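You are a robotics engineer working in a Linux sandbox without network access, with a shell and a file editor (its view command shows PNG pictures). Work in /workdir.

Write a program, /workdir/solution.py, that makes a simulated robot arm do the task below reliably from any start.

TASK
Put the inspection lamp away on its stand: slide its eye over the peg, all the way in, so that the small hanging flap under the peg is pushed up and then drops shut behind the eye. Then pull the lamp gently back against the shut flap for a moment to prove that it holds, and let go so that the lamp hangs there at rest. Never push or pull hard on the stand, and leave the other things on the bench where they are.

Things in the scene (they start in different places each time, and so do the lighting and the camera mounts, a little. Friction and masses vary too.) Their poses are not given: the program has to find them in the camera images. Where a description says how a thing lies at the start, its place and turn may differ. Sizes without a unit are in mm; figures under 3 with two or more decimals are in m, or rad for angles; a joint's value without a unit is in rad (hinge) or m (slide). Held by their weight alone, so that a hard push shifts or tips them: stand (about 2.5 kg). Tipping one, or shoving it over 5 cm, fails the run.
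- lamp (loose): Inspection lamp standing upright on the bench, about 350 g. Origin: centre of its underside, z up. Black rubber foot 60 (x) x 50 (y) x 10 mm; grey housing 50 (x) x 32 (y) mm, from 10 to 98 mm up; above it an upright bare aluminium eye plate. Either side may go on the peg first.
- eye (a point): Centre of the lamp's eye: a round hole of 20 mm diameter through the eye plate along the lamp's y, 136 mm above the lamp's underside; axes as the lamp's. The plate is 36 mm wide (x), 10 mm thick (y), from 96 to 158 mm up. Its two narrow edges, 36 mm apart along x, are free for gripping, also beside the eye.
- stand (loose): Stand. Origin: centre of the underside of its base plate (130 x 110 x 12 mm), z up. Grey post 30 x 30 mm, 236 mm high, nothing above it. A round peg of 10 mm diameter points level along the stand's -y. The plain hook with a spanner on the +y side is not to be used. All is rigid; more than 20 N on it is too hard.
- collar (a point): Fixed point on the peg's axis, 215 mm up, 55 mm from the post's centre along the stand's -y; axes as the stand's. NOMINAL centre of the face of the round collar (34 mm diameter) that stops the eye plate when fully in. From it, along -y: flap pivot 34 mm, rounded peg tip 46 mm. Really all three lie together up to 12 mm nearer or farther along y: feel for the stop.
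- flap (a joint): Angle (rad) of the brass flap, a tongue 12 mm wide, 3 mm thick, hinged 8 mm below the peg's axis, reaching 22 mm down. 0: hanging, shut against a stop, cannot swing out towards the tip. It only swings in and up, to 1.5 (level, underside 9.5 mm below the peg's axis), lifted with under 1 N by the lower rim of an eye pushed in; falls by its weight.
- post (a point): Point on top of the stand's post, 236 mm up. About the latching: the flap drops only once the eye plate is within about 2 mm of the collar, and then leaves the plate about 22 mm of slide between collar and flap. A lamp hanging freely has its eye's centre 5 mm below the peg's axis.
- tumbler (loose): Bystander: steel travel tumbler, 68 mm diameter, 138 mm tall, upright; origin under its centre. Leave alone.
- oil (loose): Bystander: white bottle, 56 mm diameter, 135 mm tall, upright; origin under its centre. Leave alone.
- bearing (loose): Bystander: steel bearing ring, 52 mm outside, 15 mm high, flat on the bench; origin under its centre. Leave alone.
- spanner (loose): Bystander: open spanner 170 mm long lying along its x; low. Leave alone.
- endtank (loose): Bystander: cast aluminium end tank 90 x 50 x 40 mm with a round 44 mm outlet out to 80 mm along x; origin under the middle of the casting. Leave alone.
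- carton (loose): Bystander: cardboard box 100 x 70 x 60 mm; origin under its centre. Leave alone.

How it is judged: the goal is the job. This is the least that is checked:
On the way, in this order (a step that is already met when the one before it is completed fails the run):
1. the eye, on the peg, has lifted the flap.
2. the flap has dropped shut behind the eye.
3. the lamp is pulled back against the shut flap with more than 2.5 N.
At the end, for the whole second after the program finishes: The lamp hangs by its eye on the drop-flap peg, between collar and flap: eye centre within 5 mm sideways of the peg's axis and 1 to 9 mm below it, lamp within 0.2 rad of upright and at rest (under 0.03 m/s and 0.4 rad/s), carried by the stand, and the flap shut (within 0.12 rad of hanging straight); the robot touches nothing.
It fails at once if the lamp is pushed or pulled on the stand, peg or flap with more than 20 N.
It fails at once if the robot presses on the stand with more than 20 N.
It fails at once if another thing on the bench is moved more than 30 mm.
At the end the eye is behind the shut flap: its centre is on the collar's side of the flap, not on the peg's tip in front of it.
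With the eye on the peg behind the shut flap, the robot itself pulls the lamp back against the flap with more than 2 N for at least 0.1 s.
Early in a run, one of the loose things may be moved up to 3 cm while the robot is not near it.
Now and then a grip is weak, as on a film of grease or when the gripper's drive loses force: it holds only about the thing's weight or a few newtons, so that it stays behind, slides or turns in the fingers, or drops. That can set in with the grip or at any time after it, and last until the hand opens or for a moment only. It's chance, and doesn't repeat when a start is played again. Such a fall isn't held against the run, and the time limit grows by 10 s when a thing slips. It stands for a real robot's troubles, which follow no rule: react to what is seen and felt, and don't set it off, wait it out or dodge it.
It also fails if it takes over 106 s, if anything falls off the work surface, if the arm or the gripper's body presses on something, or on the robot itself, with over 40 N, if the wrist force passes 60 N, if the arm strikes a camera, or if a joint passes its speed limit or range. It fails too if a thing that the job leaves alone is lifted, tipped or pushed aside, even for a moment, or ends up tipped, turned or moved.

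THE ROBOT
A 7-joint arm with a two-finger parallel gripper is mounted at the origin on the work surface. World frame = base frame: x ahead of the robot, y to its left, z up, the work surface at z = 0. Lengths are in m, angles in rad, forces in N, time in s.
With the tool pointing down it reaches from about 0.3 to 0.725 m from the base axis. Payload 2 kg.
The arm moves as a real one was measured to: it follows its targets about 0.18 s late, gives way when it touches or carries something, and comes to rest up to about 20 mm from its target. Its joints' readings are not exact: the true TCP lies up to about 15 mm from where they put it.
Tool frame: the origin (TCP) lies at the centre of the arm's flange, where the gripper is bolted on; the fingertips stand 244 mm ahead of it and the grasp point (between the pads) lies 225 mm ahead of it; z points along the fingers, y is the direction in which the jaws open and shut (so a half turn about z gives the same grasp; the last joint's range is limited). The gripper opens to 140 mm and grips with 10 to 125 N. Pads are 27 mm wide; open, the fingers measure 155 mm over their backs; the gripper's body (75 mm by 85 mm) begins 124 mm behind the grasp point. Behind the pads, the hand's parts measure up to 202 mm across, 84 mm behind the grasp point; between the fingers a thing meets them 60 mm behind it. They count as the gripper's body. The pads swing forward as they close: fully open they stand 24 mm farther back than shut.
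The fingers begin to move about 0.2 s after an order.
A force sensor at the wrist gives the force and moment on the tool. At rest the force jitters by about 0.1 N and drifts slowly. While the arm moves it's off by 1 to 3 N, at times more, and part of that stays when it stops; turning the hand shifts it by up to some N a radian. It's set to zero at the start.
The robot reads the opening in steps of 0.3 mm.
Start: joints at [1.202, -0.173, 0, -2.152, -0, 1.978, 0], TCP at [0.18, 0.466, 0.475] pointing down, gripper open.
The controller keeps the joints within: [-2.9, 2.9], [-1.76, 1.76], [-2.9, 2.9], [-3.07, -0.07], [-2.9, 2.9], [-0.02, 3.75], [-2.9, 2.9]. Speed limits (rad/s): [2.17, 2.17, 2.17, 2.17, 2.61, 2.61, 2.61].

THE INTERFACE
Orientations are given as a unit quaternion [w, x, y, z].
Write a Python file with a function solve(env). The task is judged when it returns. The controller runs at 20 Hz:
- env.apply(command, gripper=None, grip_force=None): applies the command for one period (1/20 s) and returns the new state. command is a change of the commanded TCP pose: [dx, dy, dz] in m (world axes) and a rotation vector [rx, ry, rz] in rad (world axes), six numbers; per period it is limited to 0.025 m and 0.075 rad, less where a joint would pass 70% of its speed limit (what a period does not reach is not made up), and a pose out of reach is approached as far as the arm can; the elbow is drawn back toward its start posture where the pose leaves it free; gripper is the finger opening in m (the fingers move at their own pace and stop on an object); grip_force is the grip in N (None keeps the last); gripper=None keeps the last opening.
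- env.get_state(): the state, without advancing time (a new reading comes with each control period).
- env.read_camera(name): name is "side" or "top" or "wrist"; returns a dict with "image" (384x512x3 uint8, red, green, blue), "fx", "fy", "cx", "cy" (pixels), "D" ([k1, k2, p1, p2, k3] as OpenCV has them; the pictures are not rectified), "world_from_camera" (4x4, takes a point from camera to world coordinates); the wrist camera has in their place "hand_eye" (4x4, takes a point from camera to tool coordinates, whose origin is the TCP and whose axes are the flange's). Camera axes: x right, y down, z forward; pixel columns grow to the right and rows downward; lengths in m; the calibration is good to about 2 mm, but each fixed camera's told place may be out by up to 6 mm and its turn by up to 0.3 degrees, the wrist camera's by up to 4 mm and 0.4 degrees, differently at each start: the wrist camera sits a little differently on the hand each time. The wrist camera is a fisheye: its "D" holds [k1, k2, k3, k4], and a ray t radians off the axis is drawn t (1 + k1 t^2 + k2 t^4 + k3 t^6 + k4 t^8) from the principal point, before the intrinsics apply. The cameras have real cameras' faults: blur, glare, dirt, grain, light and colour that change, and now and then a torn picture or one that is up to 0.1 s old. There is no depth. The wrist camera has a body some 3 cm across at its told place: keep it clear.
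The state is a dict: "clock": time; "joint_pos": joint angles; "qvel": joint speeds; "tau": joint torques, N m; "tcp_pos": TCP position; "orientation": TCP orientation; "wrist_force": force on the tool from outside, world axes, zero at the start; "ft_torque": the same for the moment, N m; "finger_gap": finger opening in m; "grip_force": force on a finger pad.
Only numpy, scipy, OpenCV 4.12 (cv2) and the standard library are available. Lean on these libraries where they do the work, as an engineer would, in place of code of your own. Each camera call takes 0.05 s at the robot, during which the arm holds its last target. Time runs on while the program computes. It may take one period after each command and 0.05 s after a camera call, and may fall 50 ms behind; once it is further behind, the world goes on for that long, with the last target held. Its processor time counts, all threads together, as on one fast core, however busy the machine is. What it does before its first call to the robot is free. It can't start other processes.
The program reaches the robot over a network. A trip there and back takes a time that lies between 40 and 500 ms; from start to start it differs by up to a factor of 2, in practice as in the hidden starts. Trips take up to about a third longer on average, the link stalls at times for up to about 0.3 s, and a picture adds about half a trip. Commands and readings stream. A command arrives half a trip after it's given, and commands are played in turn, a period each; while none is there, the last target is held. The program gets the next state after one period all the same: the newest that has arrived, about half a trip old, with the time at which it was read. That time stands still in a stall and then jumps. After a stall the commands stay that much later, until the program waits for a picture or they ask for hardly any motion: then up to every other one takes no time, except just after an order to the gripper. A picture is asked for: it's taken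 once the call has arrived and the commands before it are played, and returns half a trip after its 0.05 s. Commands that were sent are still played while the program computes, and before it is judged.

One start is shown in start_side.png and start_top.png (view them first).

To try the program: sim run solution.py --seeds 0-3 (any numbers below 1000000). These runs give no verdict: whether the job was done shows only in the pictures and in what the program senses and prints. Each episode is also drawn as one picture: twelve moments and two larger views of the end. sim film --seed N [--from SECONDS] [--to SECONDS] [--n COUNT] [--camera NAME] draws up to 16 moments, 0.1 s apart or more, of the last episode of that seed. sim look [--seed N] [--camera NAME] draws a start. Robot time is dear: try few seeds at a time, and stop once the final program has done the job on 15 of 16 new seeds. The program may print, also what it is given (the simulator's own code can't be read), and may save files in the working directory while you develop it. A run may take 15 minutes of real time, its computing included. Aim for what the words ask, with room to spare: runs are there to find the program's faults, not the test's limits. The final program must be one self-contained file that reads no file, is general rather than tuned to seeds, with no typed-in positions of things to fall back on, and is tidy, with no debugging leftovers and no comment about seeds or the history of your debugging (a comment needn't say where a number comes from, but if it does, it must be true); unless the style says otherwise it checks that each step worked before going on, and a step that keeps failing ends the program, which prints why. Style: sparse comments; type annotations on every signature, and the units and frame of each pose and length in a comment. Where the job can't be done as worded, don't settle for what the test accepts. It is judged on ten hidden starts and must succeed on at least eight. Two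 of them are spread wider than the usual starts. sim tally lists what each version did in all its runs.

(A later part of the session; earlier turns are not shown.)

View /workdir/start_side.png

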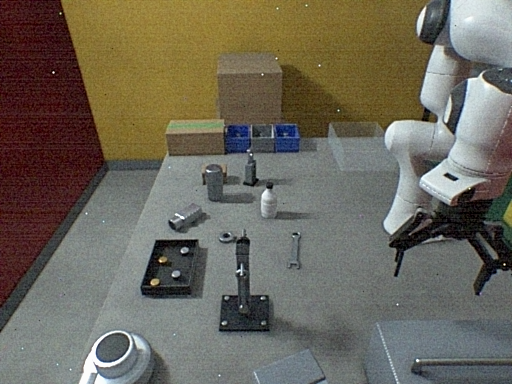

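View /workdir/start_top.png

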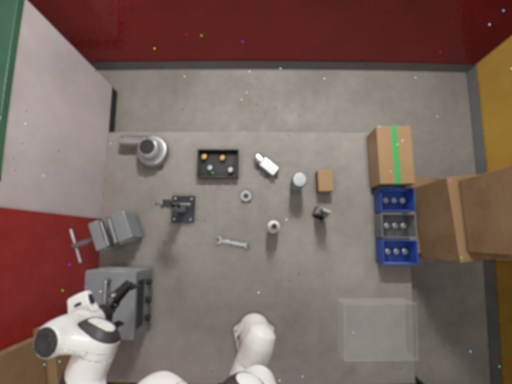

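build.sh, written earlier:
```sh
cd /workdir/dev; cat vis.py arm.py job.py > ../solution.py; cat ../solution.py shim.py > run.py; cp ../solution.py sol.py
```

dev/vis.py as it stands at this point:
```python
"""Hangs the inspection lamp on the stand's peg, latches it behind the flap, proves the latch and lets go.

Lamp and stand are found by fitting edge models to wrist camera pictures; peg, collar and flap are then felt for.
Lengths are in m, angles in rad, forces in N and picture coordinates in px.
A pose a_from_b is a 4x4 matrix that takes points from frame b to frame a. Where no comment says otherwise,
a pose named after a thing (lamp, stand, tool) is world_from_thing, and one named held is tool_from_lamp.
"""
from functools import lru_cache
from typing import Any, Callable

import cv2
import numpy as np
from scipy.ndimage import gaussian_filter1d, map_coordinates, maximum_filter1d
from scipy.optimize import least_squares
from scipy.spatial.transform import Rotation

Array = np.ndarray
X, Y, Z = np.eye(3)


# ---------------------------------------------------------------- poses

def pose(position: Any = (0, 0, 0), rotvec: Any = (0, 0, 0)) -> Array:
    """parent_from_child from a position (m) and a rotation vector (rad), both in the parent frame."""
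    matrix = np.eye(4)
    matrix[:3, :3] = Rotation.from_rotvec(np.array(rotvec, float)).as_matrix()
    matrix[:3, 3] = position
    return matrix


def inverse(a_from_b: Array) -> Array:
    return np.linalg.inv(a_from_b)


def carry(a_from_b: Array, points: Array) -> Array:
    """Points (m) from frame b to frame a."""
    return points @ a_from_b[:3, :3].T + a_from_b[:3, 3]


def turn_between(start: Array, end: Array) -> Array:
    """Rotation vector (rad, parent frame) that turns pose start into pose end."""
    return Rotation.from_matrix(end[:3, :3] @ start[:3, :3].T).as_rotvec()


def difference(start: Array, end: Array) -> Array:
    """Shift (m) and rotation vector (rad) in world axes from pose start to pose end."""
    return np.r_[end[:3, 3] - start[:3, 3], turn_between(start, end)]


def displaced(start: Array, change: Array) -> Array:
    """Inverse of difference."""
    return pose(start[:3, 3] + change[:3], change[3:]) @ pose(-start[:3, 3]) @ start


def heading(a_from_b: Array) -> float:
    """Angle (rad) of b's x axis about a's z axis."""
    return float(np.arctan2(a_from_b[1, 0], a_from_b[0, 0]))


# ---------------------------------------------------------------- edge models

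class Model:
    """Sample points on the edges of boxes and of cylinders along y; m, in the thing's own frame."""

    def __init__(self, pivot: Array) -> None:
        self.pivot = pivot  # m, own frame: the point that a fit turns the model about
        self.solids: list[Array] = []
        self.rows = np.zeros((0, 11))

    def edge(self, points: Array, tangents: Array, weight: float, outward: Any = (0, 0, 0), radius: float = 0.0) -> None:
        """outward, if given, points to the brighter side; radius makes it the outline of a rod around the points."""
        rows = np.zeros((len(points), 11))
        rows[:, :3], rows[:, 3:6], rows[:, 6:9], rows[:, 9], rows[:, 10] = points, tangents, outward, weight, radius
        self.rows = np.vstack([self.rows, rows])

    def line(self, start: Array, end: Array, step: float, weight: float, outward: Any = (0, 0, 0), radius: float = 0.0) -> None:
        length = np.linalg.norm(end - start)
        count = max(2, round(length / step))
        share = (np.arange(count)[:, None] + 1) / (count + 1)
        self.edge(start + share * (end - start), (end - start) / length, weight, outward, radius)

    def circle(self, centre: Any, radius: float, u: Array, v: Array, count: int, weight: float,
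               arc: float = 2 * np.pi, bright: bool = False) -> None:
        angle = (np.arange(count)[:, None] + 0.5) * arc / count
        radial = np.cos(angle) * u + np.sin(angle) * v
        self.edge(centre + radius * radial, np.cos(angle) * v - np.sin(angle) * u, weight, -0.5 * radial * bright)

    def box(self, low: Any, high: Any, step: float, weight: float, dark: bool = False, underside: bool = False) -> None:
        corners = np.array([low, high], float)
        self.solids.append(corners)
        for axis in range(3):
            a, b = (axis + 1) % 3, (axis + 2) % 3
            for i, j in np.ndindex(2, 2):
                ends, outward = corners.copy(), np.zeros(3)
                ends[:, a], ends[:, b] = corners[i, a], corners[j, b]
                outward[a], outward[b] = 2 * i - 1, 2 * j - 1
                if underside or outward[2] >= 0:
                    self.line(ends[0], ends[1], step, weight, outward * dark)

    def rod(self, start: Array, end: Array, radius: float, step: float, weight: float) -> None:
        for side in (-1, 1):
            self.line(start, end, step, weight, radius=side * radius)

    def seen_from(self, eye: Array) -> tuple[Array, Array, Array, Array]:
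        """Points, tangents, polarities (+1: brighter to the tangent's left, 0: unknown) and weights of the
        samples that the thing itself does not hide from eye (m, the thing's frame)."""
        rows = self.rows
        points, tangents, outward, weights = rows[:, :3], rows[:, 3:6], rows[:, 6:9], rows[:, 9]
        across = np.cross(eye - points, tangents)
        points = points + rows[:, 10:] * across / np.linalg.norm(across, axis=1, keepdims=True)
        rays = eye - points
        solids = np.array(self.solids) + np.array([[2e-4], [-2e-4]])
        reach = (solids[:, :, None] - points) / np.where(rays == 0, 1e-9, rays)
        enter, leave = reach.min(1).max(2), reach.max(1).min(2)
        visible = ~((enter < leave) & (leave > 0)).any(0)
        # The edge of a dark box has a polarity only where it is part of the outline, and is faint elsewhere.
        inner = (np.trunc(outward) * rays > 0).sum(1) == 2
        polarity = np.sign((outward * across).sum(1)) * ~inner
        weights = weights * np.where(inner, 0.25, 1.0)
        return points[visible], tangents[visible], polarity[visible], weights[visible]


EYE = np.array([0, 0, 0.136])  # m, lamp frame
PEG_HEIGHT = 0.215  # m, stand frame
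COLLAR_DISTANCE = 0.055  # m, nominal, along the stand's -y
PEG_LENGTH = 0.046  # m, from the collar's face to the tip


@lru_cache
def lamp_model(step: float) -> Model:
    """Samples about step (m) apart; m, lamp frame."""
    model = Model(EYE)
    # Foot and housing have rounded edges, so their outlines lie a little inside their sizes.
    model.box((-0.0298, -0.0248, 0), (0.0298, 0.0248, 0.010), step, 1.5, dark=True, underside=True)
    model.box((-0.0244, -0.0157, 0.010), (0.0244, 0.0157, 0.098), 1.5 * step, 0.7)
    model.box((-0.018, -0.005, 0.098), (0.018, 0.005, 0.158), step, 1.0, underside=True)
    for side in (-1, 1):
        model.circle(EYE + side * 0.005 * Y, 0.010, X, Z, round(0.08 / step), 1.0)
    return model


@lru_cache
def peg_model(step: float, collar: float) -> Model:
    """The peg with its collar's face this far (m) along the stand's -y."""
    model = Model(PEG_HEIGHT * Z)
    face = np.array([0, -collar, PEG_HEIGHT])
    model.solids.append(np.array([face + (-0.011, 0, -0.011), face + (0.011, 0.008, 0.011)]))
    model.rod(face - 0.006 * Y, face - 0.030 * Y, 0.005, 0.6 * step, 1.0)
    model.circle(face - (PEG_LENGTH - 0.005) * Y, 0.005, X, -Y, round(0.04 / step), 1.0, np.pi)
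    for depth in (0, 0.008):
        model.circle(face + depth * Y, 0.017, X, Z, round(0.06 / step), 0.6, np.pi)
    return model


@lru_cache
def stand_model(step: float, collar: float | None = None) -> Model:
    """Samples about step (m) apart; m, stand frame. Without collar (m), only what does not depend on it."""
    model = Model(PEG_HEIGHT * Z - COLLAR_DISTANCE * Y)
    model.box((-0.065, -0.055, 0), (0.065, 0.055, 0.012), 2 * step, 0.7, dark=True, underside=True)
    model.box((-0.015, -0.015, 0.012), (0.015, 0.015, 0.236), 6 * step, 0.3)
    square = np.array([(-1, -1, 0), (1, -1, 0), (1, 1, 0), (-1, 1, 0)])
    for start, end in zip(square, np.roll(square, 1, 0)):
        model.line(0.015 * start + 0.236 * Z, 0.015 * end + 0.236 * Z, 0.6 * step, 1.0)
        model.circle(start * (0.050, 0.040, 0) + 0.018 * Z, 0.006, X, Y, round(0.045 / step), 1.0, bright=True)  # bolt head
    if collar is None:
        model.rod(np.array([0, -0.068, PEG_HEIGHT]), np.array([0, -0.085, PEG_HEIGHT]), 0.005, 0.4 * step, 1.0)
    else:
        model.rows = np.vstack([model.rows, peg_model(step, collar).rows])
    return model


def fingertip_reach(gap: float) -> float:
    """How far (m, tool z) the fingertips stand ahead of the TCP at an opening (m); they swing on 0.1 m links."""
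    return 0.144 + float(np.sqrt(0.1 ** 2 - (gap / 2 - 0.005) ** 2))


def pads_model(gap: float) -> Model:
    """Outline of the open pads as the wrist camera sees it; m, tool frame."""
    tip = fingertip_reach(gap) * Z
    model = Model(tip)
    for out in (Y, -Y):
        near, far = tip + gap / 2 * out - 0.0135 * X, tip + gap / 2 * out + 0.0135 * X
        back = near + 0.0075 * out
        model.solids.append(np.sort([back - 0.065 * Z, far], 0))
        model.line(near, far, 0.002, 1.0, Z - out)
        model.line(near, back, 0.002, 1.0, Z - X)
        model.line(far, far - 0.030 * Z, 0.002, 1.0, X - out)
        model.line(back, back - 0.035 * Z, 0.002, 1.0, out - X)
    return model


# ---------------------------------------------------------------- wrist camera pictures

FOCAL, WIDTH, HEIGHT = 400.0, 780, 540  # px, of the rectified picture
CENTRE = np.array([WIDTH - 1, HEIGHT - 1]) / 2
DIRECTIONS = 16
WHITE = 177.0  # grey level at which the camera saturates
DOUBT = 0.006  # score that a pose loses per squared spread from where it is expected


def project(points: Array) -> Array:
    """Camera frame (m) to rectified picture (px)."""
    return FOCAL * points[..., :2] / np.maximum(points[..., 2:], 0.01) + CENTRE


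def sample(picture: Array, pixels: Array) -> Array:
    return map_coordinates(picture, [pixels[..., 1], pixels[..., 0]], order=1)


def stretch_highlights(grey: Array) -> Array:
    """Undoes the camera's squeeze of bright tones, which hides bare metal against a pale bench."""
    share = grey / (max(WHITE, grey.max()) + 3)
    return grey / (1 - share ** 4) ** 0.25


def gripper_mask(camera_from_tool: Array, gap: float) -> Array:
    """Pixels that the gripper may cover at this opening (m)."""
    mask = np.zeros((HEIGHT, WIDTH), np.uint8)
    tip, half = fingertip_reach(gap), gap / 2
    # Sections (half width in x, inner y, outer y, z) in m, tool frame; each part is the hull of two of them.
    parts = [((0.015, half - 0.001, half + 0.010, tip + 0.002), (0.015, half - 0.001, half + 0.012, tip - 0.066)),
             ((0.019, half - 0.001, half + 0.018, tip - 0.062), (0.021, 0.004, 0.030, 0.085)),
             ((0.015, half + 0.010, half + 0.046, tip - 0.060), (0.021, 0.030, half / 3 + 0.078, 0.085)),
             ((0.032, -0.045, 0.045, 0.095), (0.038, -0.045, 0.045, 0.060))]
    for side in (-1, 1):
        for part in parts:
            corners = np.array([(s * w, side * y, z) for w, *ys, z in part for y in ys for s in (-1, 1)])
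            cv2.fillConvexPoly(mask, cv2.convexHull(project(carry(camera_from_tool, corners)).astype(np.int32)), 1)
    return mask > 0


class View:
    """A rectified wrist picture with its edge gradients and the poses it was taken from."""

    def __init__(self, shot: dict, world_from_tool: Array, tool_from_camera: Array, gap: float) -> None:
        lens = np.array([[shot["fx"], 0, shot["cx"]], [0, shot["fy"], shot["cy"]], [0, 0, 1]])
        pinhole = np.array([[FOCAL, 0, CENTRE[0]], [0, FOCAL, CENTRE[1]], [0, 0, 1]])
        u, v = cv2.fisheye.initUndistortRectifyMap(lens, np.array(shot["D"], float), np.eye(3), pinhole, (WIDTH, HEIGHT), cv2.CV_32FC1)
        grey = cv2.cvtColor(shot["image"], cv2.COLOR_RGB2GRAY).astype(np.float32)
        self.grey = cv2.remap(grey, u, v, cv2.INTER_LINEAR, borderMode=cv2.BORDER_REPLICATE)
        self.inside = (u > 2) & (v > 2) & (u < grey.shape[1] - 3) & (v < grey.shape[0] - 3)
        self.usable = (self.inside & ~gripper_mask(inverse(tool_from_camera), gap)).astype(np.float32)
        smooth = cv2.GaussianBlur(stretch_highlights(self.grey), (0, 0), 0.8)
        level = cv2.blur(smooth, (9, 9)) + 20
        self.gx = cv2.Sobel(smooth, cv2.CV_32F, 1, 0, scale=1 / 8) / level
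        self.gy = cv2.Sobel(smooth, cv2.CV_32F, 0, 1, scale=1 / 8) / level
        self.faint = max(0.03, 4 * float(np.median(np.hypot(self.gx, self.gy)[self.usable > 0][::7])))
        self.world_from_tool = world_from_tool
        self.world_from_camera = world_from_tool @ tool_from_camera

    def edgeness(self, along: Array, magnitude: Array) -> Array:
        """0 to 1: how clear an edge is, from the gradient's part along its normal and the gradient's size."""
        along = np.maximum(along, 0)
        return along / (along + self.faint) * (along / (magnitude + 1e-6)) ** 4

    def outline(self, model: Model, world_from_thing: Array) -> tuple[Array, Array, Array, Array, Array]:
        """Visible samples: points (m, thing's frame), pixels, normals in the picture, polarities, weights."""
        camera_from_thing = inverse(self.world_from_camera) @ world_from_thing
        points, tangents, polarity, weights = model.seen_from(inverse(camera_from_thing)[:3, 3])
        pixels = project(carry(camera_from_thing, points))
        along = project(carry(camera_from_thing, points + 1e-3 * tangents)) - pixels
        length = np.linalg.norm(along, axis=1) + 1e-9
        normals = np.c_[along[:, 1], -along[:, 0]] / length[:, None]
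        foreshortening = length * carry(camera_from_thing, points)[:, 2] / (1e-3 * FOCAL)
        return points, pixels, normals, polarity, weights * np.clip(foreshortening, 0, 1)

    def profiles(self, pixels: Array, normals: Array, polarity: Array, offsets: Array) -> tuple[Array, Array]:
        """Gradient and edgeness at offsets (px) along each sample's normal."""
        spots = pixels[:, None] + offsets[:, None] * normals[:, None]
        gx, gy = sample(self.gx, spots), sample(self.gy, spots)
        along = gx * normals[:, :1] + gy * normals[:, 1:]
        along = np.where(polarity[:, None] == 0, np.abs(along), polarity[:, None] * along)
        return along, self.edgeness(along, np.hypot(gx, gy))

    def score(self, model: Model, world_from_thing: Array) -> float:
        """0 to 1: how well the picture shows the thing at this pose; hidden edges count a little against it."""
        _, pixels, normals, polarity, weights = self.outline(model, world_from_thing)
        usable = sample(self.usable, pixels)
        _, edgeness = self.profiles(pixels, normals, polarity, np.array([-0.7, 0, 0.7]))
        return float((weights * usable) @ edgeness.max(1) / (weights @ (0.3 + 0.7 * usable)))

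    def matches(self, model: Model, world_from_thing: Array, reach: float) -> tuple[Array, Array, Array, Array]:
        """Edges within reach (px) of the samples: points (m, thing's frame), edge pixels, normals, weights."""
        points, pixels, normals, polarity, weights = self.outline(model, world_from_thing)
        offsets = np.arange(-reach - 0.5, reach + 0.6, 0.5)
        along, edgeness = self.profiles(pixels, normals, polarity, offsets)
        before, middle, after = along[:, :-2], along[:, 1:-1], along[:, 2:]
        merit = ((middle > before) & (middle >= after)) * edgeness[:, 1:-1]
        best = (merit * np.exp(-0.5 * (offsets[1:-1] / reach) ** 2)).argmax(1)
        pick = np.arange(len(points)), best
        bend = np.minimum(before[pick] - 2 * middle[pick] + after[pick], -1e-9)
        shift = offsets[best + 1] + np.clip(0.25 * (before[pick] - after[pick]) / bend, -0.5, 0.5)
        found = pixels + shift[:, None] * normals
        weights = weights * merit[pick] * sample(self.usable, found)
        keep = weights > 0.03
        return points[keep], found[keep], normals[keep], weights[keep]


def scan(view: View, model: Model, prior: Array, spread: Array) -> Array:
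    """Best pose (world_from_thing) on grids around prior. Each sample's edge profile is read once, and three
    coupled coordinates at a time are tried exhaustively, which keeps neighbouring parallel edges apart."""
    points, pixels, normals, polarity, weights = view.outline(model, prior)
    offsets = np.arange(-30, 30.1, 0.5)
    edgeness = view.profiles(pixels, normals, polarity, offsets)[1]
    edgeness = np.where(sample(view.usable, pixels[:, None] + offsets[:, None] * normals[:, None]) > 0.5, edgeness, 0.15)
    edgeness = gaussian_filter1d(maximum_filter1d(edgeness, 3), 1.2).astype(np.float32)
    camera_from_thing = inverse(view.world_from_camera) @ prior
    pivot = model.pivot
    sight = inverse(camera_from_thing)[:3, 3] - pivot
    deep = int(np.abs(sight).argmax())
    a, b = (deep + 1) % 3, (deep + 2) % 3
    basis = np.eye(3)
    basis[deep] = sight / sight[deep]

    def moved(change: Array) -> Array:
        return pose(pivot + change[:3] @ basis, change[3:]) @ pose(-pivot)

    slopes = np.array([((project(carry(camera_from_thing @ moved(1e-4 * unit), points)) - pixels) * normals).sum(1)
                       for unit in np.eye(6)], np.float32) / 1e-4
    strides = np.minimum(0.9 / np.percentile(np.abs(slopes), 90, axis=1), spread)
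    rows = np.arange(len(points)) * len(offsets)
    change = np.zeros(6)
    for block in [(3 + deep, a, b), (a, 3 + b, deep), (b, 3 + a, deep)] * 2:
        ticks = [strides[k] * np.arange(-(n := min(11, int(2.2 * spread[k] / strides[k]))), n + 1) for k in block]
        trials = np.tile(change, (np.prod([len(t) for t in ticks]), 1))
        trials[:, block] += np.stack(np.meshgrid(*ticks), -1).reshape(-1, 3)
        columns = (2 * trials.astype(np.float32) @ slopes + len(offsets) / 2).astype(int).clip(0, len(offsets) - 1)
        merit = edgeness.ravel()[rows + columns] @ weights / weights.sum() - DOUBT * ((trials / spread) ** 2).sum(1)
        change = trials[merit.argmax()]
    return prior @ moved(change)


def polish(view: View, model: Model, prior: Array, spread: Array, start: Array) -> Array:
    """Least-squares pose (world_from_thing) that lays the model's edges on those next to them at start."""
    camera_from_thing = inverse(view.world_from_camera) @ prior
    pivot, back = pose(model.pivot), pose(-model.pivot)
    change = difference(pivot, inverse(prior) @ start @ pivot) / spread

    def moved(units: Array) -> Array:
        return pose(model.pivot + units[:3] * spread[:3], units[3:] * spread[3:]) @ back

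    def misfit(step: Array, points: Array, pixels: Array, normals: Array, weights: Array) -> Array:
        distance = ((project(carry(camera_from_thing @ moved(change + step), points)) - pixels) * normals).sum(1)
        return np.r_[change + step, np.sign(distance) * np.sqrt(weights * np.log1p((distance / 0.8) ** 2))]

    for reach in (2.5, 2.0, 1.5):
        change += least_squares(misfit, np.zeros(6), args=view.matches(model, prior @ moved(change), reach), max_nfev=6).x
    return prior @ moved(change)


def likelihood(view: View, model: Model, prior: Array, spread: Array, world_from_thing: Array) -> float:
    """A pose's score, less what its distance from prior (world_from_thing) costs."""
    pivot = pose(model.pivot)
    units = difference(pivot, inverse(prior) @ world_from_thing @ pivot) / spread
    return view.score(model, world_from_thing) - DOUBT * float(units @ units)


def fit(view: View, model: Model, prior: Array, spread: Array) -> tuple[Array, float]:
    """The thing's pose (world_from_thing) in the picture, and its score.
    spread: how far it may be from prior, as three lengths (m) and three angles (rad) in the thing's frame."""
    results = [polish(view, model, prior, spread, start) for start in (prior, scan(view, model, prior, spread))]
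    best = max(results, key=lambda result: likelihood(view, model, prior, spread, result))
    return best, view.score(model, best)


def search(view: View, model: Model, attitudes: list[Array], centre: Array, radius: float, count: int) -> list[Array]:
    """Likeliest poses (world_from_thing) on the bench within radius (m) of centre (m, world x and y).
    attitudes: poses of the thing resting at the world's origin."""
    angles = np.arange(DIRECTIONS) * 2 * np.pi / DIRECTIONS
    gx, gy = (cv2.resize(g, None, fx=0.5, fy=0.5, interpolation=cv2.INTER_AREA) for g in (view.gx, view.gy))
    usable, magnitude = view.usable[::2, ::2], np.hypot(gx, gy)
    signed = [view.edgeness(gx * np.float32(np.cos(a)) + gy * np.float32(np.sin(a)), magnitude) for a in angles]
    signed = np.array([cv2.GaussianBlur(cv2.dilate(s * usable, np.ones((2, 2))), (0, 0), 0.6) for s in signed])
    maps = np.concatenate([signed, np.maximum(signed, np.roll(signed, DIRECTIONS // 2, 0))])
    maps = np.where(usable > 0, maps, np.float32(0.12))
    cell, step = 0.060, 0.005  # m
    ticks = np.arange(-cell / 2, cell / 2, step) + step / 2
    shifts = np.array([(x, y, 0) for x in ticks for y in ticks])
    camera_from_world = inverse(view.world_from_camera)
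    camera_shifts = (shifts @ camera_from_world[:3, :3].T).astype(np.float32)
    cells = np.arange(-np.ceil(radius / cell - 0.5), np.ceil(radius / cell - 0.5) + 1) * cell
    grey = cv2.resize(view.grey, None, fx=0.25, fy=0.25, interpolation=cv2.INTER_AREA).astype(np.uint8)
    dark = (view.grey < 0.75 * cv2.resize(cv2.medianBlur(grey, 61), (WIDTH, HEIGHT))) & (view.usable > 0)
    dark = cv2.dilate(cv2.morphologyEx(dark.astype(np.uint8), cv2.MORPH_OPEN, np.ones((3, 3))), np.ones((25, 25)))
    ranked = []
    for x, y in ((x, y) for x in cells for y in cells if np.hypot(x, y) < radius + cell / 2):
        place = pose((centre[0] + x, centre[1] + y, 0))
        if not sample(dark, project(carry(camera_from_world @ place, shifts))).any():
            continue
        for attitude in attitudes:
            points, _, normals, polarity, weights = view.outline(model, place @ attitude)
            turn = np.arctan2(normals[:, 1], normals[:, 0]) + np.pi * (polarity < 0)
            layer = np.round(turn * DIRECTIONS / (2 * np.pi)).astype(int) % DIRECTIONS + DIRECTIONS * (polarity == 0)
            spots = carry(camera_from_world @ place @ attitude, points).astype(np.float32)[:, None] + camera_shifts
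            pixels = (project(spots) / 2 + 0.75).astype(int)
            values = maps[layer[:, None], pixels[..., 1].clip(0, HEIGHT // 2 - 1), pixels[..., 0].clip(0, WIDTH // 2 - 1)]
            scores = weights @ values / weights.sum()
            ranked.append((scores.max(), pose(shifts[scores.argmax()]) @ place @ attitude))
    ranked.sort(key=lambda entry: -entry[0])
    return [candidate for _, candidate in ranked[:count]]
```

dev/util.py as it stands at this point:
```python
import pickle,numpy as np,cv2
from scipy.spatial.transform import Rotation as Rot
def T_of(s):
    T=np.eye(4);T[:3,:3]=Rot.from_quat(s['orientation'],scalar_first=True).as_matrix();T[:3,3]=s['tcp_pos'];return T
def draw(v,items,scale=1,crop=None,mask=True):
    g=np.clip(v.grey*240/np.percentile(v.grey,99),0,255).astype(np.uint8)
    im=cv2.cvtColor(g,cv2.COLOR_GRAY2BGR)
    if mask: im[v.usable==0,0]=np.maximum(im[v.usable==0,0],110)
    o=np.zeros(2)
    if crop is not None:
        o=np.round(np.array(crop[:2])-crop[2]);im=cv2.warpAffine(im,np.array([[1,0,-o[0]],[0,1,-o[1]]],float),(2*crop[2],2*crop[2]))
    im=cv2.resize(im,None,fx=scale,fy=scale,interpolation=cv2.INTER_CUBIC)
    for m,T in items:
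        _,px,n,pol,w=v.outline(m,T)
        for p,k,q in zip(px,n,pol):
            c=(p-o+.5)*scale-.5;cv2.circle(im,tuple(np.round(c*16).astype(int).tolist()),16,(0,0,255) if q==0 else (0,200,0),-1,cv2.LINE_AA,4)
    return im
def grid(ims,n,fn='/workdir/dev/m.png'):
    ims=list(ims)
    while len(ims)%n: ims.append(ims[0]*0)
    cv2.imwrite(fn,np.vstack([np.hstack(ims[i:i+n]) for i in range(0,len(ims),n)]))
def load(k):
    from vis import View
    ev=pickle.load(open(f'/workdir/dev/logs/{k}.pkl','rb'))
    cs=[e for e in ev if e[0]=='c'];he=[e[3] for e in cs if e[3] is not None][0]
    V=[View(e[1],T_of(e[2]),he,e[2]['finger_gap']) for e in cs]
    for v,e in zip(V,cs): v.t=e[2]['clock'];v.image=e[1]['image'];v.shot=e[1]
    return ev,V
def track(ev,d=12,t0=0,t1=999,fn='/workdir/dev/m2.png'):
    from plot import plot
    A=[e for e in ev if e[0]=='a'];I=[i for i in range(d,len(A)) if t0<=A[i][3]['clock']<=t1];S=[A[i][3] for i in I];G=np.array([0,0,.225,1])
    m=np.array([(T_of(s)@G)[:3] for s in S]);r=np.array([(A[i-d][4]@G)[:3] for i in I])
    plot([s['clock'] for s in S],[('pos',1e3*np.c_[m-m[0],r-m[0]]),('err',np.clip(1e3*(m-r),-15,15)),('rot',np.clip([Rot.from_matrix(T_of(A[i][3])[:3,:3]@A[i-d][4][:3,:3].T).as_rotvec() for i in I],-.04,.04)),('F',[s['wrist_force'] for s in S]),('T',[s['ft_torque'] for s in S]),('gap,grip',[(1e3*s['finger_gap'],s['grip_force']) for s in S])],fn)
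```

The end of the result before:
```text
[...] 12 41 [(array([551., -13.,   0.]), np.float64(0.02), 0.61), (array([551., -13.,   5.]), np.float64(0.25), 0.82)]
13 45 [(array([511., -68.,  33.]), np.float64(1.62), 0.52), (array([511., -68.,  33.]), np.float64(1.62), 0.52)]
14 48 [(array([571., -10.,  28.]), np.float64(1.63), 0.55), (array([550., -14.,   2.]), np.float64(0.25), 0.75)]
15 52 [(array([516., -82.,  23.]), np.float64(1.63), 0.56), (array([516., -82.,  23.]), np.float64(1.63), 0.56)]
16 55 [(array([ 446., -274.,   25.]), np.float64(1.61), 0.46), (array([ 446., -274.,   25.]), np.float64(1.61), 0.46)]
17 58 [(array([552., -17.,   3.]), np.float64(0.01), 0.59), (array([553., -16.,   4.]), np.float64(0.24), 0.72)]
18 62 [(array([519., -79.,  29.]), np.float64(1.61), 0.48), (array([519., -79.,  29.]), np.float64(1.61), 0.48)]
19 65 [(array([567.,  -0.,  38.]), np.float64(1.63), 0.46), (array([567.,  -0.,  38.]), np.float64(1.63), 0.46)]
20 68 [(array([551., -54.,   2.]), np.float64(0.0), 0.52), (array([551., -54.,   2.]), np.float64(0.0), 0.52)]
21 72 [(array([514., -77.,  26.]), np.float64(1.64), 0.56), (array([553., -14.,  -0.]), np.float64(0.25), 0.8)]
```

```bash
cd /workdir/dev; cat > t15.py <<'EOF'
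from sol import *
from util import *
np.set_printoptions(suppress=True,precision=3,linewidth=220)
ev,V=load(15)
for e in ev:
    if e[0]=='f' and e[2]!=3 and e[6][1]!=0 and e[1]<9: print(e[1],e[2],carry(e[3],.215*Z)*1e3,turn_between(np.eye(4),e[3]),round(e[4],2))
v=V[1];att=turned(np.eye(4),np.arange(-9,10)*.13)
g=search(v,stand_model(.012),att,v.world_from_tool[:2,3],.26,6)
for x in g:
    T,s=fit(v,stand_model(.004),x,ROUGH);print('g',x[:2,3],round(heading(x),2),carry(T,.215*Z)*1e3,turn_between(np.eye(4),T),round(s,2),round(likelihood(v,stand_model(.004),x,ROUGH,T),2))
T,s=best_match(v,stand_model,g);print(carry(T,.215*Z)*1e3,s)
grid([draw(v,[(stand_model(.005),T)],3,(*project(carry(inverse(v.world_from_camera)@T,Z*.12)),130),False)],1)
print([round(v.faint,3) for v in load(6)[1]])
EOF
python3 t15.py
```

View /workdir/dev/m.png

```text
1 2 [565.735 195.758 226.99 ] [-0.014 -0.022 -0.263] 0.68
1 2 [569.91  193.456 211.946] [-0.01  -0.003 -0.271] 0.67
1 2 [566.044 196.765 223.989] [ 0.017 -0.011  1.225] 0.43
1 2 [565.624 195.801 227.47 ] [-0.013 -0.023 -0.261] 0.67
7 2 [566.445 195.9   211.088] [-0.013 -0.003 -0.268] 0.81
7 2 [566.46  195.895 211.131] [-0.013 -0.003 -0.269] 0.81
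7 2 [566.435 195.866 211.192] [-0.013 -0.003 -0.269] 0.81
7 2 [566.894 196.846 210.895] [-0.015 -0.002 -0.269] 0.79
7 2 [566.587 196.279 210.626] [-0.015 -0.003 -0.269] 0.79
8 2 [568.171 198.023 210.295] [-0.019 -0.006 -0.27 ] 0.71
g [0.57  0.194] -0.26 [569.502 193.64  213.226] [-0.01  -0.005 -0.27 ] 0.68 0.68
g [0.57  0.194] -0.39 [569.99  193.407 211.672] [-0.01  -0.003 -0.272] 0.67 0.66
g [0.57  0.199] -0.13 [570.024 193.397 211.519] [-0.01  -0.002 -0.271] 0.67 0.65
g [0.57  0.204] -0.26 [567.166 194.962 221.065] [-0.013 -0.015 -0.263] 0.7 0.68
g [0.57  0.194] 1.04 [569.52  193.963 214.304] [-0.011  0.005  1.084] 0.37 0.37
g [0.64  0.034] -0.39 [644.018  26.592 205.191] [ 0.016  0.034 -0.394] 0.36 0.32
[569.502 193.64  213.226] 0.6783679297327727
[0.054, 0.07, 0.066, 0.064, 0.068, 0.07, 0.07, 0.06, 0.065, 0.068, 0.064, 0.066, 0.068, 0.058, 0.064, 0.064]
```

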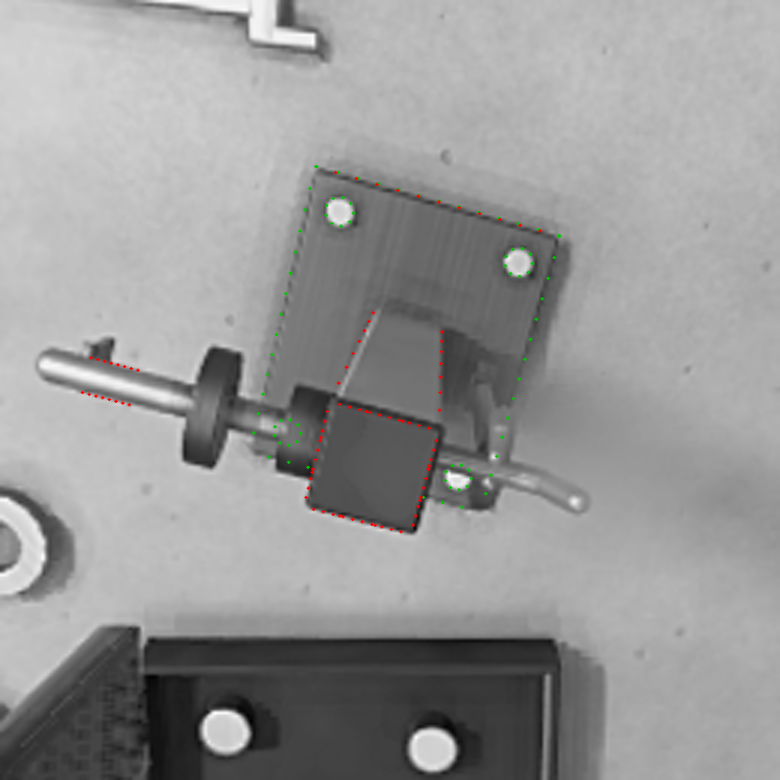

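```bash
cd /workdir/dev; sed -i 's/self.faint = max(0.03, 4 \* float/self.faint = max(0.03, 3 * float/' vis.py; sh build.sh; OMP_NUM_THREADS=1 OPENBLAS_NUM_THREADS=1 python3 replay.py | cut -c1-110; cd ..; sim run dev/run.py --seeds 214
```

```text
24: S 0.72>0.76 d0.2 L 0.60>0.73 d1.3 false 0.37 | hover 0.59>0.67 d0.6 t0.026; 0.59>0.67 d0.6 t0.026; 0.58>0.
2: S 0.68>0.77 d0.6 L 0.75>0.81 d0.2 false 0.40 | hover 0.61>0.75 d0.3 t0.029; 0.61>0.75 d0.3 t0.029; | hand 0
17: S 0.66>0.72 d0.7 L 0.82>0.86 d1.9 false 0.34 | hover 0.73>0.78 d0.9 t0.011; 0.73>0.78 d0.9 t0.011; | hand 
3: S 0.69>0.70 d0.9 L 0.69>0.70 d0.2 false 0.29 | hover 0.72>0.72 d1.0 t0.019; 0.72>0.72 d1.0 t0.019; | hand 0
4: S 0.69>0.72 d1.2 L 0.68>0.71 d3.2 false 0.36 | hover 0.69>0.73 d1.4 t0.019; 0.69>0.73 d1.4 t0.019; | hand 0
5: S 0.71>0.72 d0.1 L 0.67>0.68 d2.8 false 0.47 | hover 0.73>0.78 d0.7 t0.024; 0.73>0.78 d0.7 t0.024; | hand 0
6: S 0.64>0.61 d1.3 L 0.73>0.72 d1.2 false 0.33 | hover 0.68>0.68 d0.7 t0.025; 0.68>0.68 d0.7 t0.025; | hand 0
7: S 0.75>0.72 d2.5 L 0.74>0.74 d1.0 false 0.39 | hover 0.74>0.75 d1.6 t0.019; 0.74>0.75 d1.6 t0.019; | hand
8: S 0.74>0.75 d0.0 L 0.76>0.78 d0.2 false 0.36 | hover 0.73>0.74 d0.9 t0.017; 0.73>0.74 d0.9 t0.017; | hand 0
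9: S 0.61>0.61 d1.7 L 0.75>0.76 d1.0 false 0.33 | hover 0.74>0.75 d4.0 t0.017; 0.74>0.75 d4.0 t0.017; | hand 0
13: S 0.77>0.80 d0.6 L 0.45>0.57 d1.1 false 0.35 | hover 0.67>0.70 d0.9 t0.015; 0.67>0.70 d0.9 t0.015; | hand 
14: S 0.74>0.75 d3.1 L 0.60>0.69 d2.6 false 0.34 | hover 0.68>0.73 d1.7 t0.017; 0.68>0.73 d1.7 t0.017; | hand 
15: S 0.68>0.68 d14.4 L 0.70>0.73 d0.4 false 0.39 | hover 0.62>0.66 d1.3 t0.016; 0.62>0.66 d1.3 t0.016; | hand
16: S 0.75>0.76 d0.4 L 0.78>0.80 d1.1 false 0.38 | hover 0.73>0.74 d1.0 t0.021; 0.73>0.74 d1.0 t0.021; | hand 
18: S 0.64>0.66 d0.2 L 0.81>0.83 d0.8 false 0.38 | hover 0.62>0.63 d0.4 t0.016; 0.62>0.63 d0.4 t0.016; | hand 
19: S 0.66>0.67 d0.8 L 0.65>0.66 d2.3 false 0.29 | hover 0.72>0.73 d0.1 t0.019; 0.72>0.73 d0.1 t0.019; | hand 
22: S 0.70>0.71 d0.6 L 0.73>0.74 d0.7 false 0.33 | hover 0.70>0.74 d0.9 t0.015; 0.70>0.74 d0.9 t0.015; | hand
23: S 0.69>0.67 d0.3 L 0.72>0.72 d0.2 false 0.43 | hover 0.73>0.73 d0.5 t0.019; 0.73>0.73 d0.5 t0.019; | hand 
seed 214: ran (53.66 s, 3.69 s of it while the program computed)
  peaks (forces smoothed over 0.04 s; joint_speed as a share of its limit): {'wrist_N': 6.07, 'joint_speed': 0.42}
  printed:
      0.0 survey 
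      4.8 find_lamp  stand [524. 299.  -3.] 0.28 collar 0.053 bench 0.0
      13.3 grasp 
      21.7 bring tool eye [-10.6   0.3 222.4]
      27.8 thread eye [  1.6 -85.6  44.4] F [ 0.9  0.3 -3.7] stand [521. 298.  -5.] 0.27 collar 0.051 bench -2.0
      33.5 latch eye [ -1.7 -42.5  -3.3] F [-0.7  0.2  2. ]
      33.5 press eye [ -1.7 -42.5  -3.3] F [-0.7  0.2  2. ]
      39.0 press eye [ 0.7 -5.  -2.7] F [-0.  -3.3  1.5]
    [ 43.7 s] the flap holds 3.9 N, 22.9 mm from the collar
      43.7 hang eye [  2.7 -27.9  -1.8] F [ 1.2  3.9 -0.7]
      48.0 check 
    [ 51.9 s] the lamp hangs latched on the peg
    log 25
seed 214 drawn, picture: /workdir/pics/film_43_214.png
1 run
```

```bash
cd /workdir; md5sum solution.py; for b in 300 304 308 312; do (for s in $b $((b+1)) $((b+2)) $((b+3)); do sim run solution.py --seeds $s > dev/o$s.txt 2>&1 & done; wait); ok=1; for s in $b $((b+1)) $((b+2)) $((b+3)); do grep -v "^1 run\|printed:" dev/o$s.txt | sed 's/(forces.*limit)//'; grep -q "hangs latched" dev/o$s.txt || ok=0; done; [ $ok = 1 ] || break; done; sim tally | tail -3
```

```text
436a516166b3d7d292fbbad3f5bdbf11  solution.py
seed 300: ran (59.78 s, 4.13 s of it while the program computed)
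  peaks : {'wrist_N': 5.76, 'joint_speed': 0.35}
    [ 48.6 s] the flap holds 4.1 N, 23.0 mm from the collar
    [ 58.0 s] the lamp hangs latched on the peg
seed 300 drawn, picture: /workdir/pics/film_46_300.png
seed 301: ran (55.23 s, 5.13 s of it while the program computed)
  peaks : {'wrist_N': 6.98, 'joint_speed': 0.47}
    [ 40.5 s] the flap holds 3.8 N, 22.7 mm from the collar
    [ 53.5 s] the pictures did not confirm that the lamp has stopped swinging
    [ 53.5 s] the lamp hangs latched on the peg
seed 301 drawn, picture: /workdir/pics/film_45_301.png
seed 302: ran (55.22 s, 4.08 s of it while the program computed)
  peaks : {'wrist_N': 6.18, 'joint_speed': 0.47}
    [ 45.2 s] the flap holds 4.0 N, 23.1 mm from the collar
    [ 53.5 s] the lamp hangs latched on the peg
seed 302 drawn, picture: /workdir/pics/film_47_302.png
seed 303: ran (54.58 s, 4.17 s of it while the program computed)
  peaks : {'wrist_N': 5.82, 'joint_speed': 0.47}
    [ 44.6 s] the flap holds 3.7 N, 23.3 mm from the collar
    [ 52.8 s] the lamp hangs latched on the peg
seed 303 drawn, picture: /workdir/pics/film_44_303.png
seed 304: ran (57.88 s, 4.14 s of it while the program computed)
  peaks : {'wrist_N': 5.26, 'joint_speed': 0.33}
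    [ 47.9 s] the flap holds 3.8 N, 22.6 mm from the collar
    [ 56.1 s] the lamp hangs latched on the peg
seed 304 drawn, picture: /workdir/pics/film_50_304.png
seed 305: ran (57.53 s, 3.94 s of it while the program computed)
  peaks : {'wrist_N': 5.78, 'joint_speed': 0.41}
    [ 46.3 s] the flap holds 4.3 N, 23.1 mm from the collar
    [ 55.7 s] the lamp hangs latched on the peg
seed 305 drawn, picture: /workdir/pics/film_51_305.png
seed 306: ran (58.03 s, 4.22 s of it while the program computed)
  peaks : {'wrist_N': 6.25, 'joint_speed': 0.42}
    [ 46.6 s] the flap holds 3.8 N, 23.2 mm from the collar
    [ 56.2 s] the lamp hangs latched on the peg
seed 306 drawn, picture: /workdir/pics/film_49_306.png
seed 307: ran (51.58 s, 3.59 s of it while the program computed)
  peaks : {'wrist_N': 6.49, 'joint_speed': 0.44}
    [ 41.5 s] the flap holds 4.3 N, 22.9 mm from the collar
    [ 49.8 s] the lamp hangs latched on the peg
seed 307 drawn, picture: /workdir/pics/film_48_307.png
seed 308: ran (51.27 s, 3.57 s of it while the program computed)
  peaks : {'wrist_N': 5.68, 'joint_speed': 0.51}
    [ 41.9 s] the flap holds 3.9 N, 23.2 mm from the collar
    [ 49.6 s] the lamp hangs latched on the peg
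seed 308 drawn, picture: /workdir/pics/film_55_308.png
seed 309: ran (51.85 s, 4.15 s of it while the program computed)
  peaks : {'wrist_N': 6.15, 'joint_speed': 0.45}
    [ 42.1 s] the flap holds 3.9 N, 23.0 mm from the collar
    [ 50.1 s] the lamp hangs latched on the peg
seed 309 drawn, picture: /workdir/pics/film_53_309.png
seed 310: ran (61.06 s, 5.74 s of it while the program computed)
  peaks : {'wrist_N': 6.01, 'joint_speed': 0.42}
    [ 45.0 s] the flap holds 3.8 N, 23.0 mm from the collar
    [ 59.2 s] the lamp hangs latched on the peg
seed 310 drawn, picture: /workdir/pics/film_54_310.png
seed 311: ran (56.48 s, 4.3 s of it while the program computed)
  peaks : {'wrist_N': 6.65, 'joint_speed': 0.41}
    [ 45.7 s] the flap holds 4.1 N, 22.9 mm from the collar
    [ 54.6 s] the lamp hangs latched on the peg
seed 311 drawn, picture: /workdir/pics/film_52_311.png
seed 312: ran (56.33 s, 6.82 s of it while the program computed)
  peaks : {'wrist_N': 6.57, 'joint_speed': 0.4}
    [ 42.7 s] the flap holds 3.9 N, 23.0 mm from the collar
    [ 54.5 s] the lamp hangs latched on the peg
seed 312 drawn, picture: /workdir/pics/film_57_312.png
seed 313: ran (57.06 s, 6.36 s of it while the program computed)
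  peaks : {'wrist_N': 5.35, 'joint_speed': 0.55}
    [ 45.9 s] the flap holds 3.8 N, 23.3 mm from the collar
    [ 55.3 s] the lamp hangs latched on the peg
seed 313 drawn, picture: /workdir/pics/film_56_313.png
seed 314: ran (60.22 s, 6.03 s of it while the program computed)
  peaks : {'wrist_N': 5.92, 'joint_speed': 0.37}
    [ 49.5 s] the flap holds 3.9 N, 23.0 mm from the collar
    [ 58.4 s] the lamp hangs latched on the peg
seed 314 drawn, picture: /workdir/pics/film_59_314.png
seed 315: ran (53.02 s, 6.17 s of it while the program computed)
  peaks : {'wrist_N': 6.33, 'joint_speed': 0.44}
    [ 43.0 s] the flap holds 4.1 N, 23.2 mm from the collar
    [ 51.2 s] the lamp hangs latched on the peg
seed 315 drawn, picture: /workdir/pics/film_58_315.png
version 16, dev/run.py: 2 runs, on seeds 212,214; peak wrist force 7 N, highest fall 28 mm, largest shift of a thing to be left alone 0 mm
version 17, dev/run.py: 1 runs, on seeds 214; peak wrist force 6 N, highest fall 0 mm, largest shift of a thing to be left alone 0 mm
version 18, solution.py as it stands: 16 runs, on seeds 300-315; peak wrist force 7 N, highest fall 0 mm, largest shift of a thing to be left alone 0 mm
```

```bash
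cd /workdir; sim film --seed 301 --from 53.6 --to 55.2 --n 16 --camera wrist; python3 - <<'EOF'
import cv2,glob,numpy as np
ims=[]
for s in range(300,316):
    a=cv2.imread(glob.glob(f'pics/film_*_{s}.png')[0])[770:960,215:405]
    a=cv2.resize(a,None,fx=1.8,fy=1.8,interpolation=cv2.INTER_CUBIC);cv2.putText(a,str(s),(4,20),0,.7,(0,255,255),2);ims.append(a)
cv2.imwrite('dev/m.png',np.vstack([np.hstack(ims[i:i+4]) for i in range(0,16,4)]))
a=cv2.imread(sorted(glob.glob('pics/part_*_301.png'))[-1])
ims=[cv2.resize(a[225*r+40:225*r+145,300*c+115:300*c+205],None,fx=3,fy=3,interpolation=cv2.INTER_CUBIC) for r in range(4) for c in range(4)]
cv2.imwrite('dev/m2.png',np.vstack([np.hstack(ims[i:i+4]) for i in range(0,16,4)]))
EOF
md5sum solution.py; grep -n -i "seed\|debug\|open(" solution.py; grep -n "^import\|^from" solution.py
```

View /workdir/dev/m.png

View /workdir/dev/m2.png

```text
picture: /workdir/pics/part_4_301.png
436a516166b3d7d292fbbad3f5bdbf11  solution.py
8:from functools import lru_cache
9:from typing import Any, Callable
11:import cv2
12:import numpy as np
13:from scipy.ndimage import gaussian_filter1d, map_coordinates, maximum_filter1d
14:from scipy.optimize import least_squares
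15:from scipy.spatial.transform import Rotation
```

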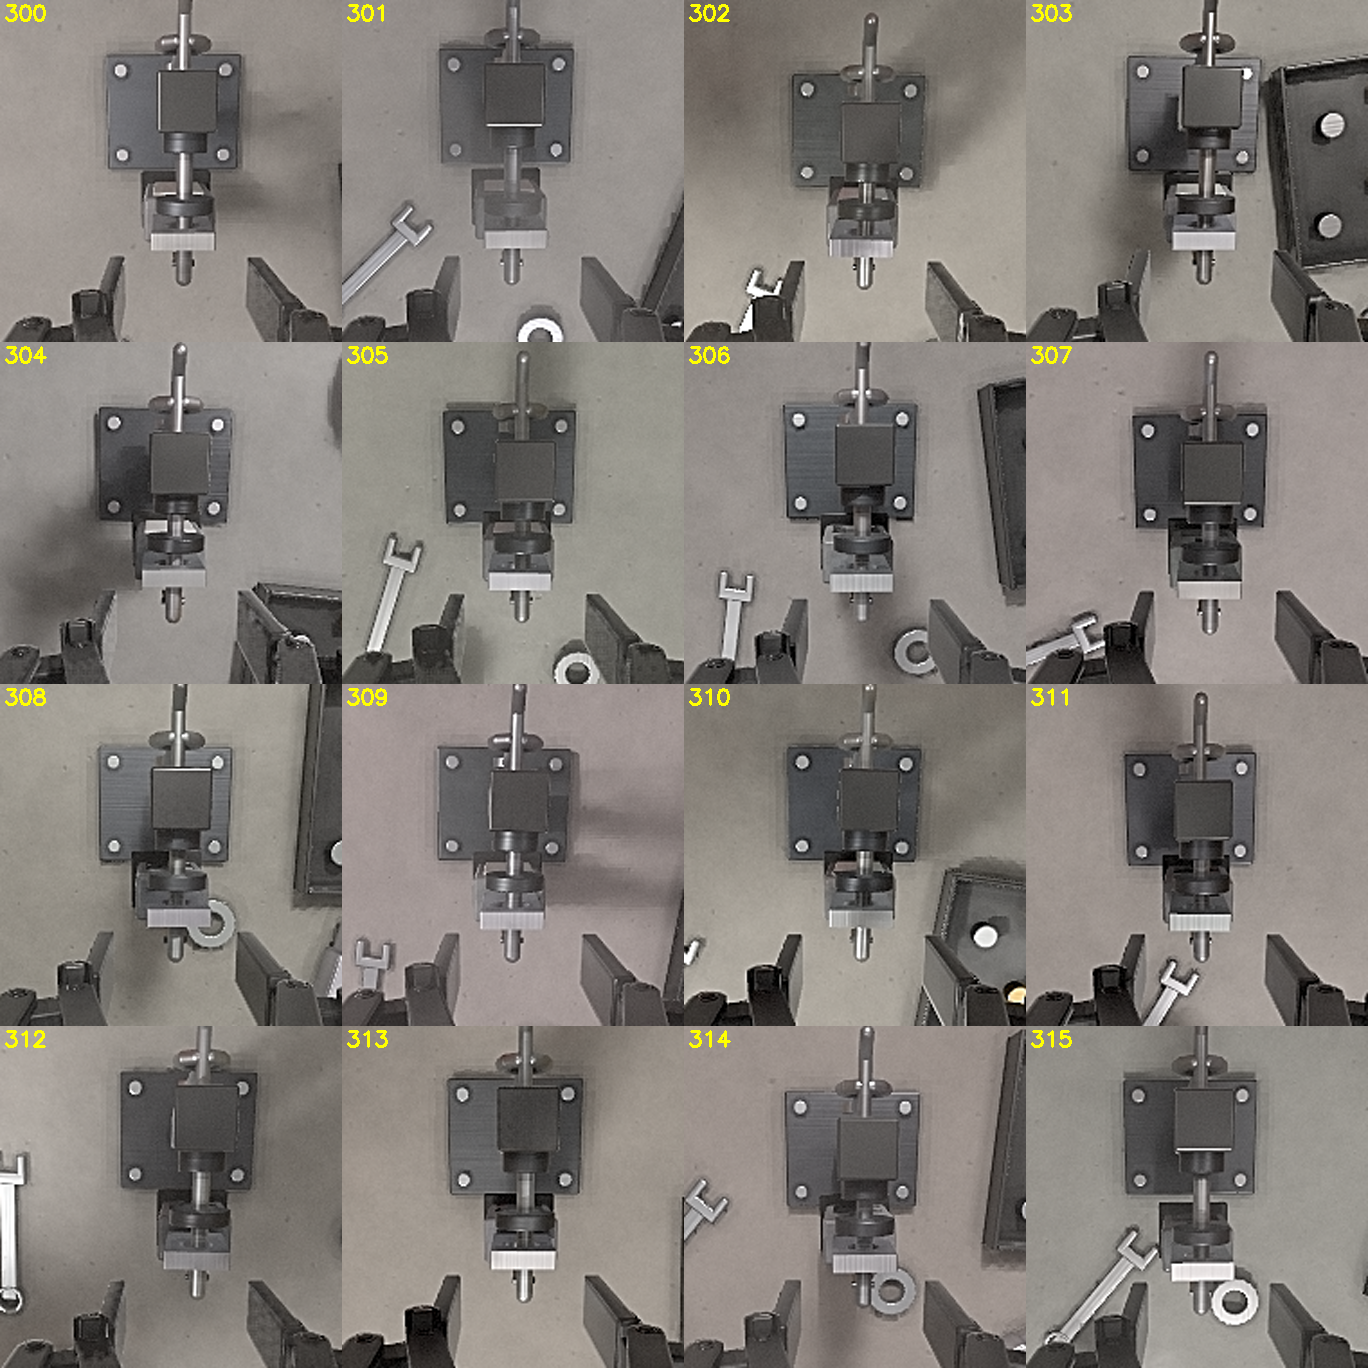

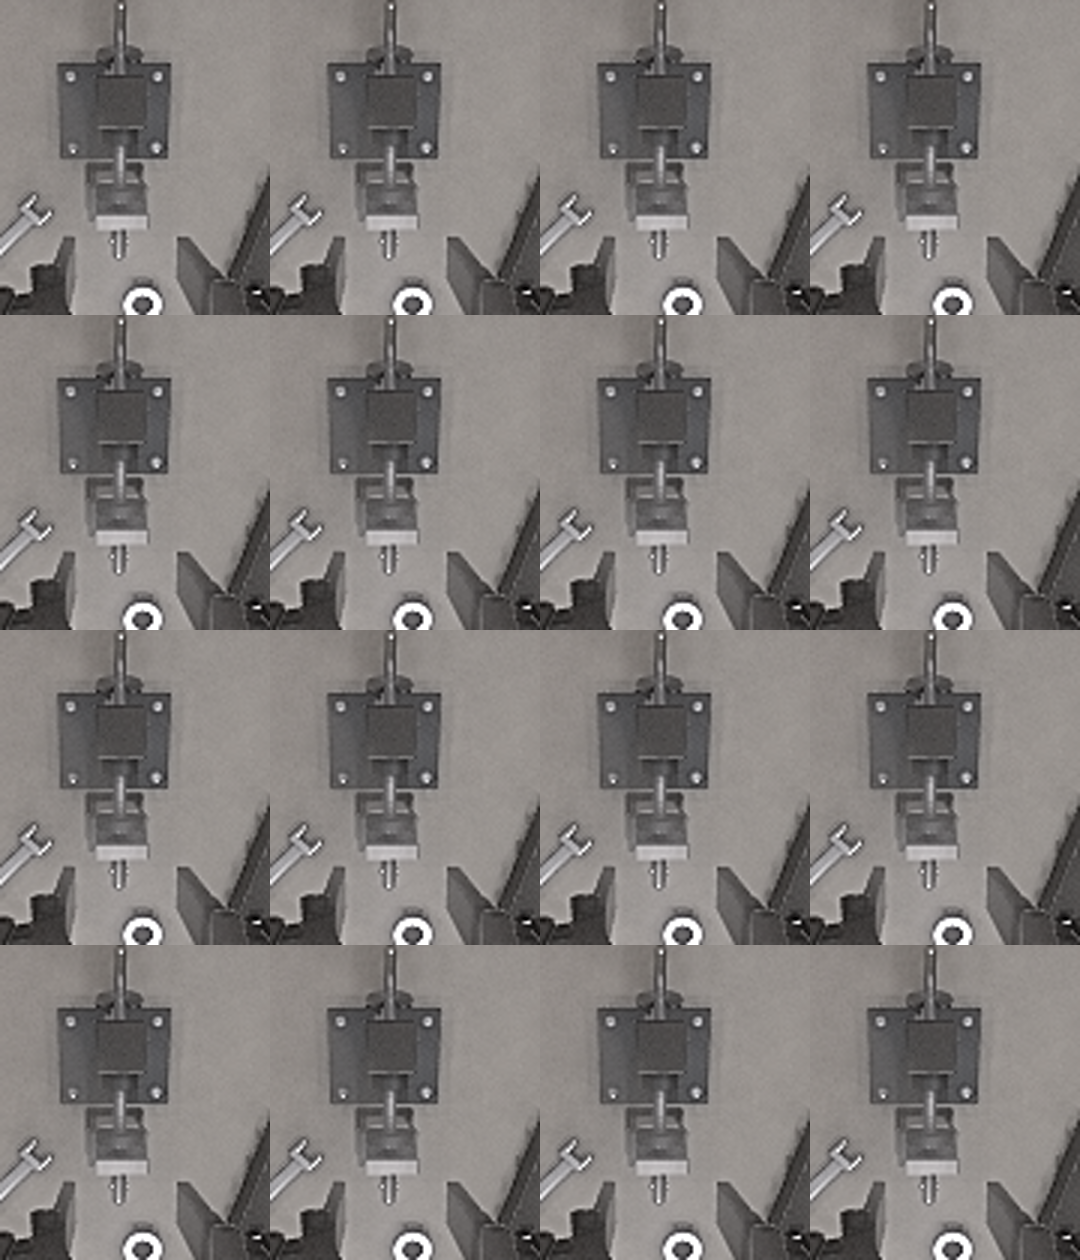

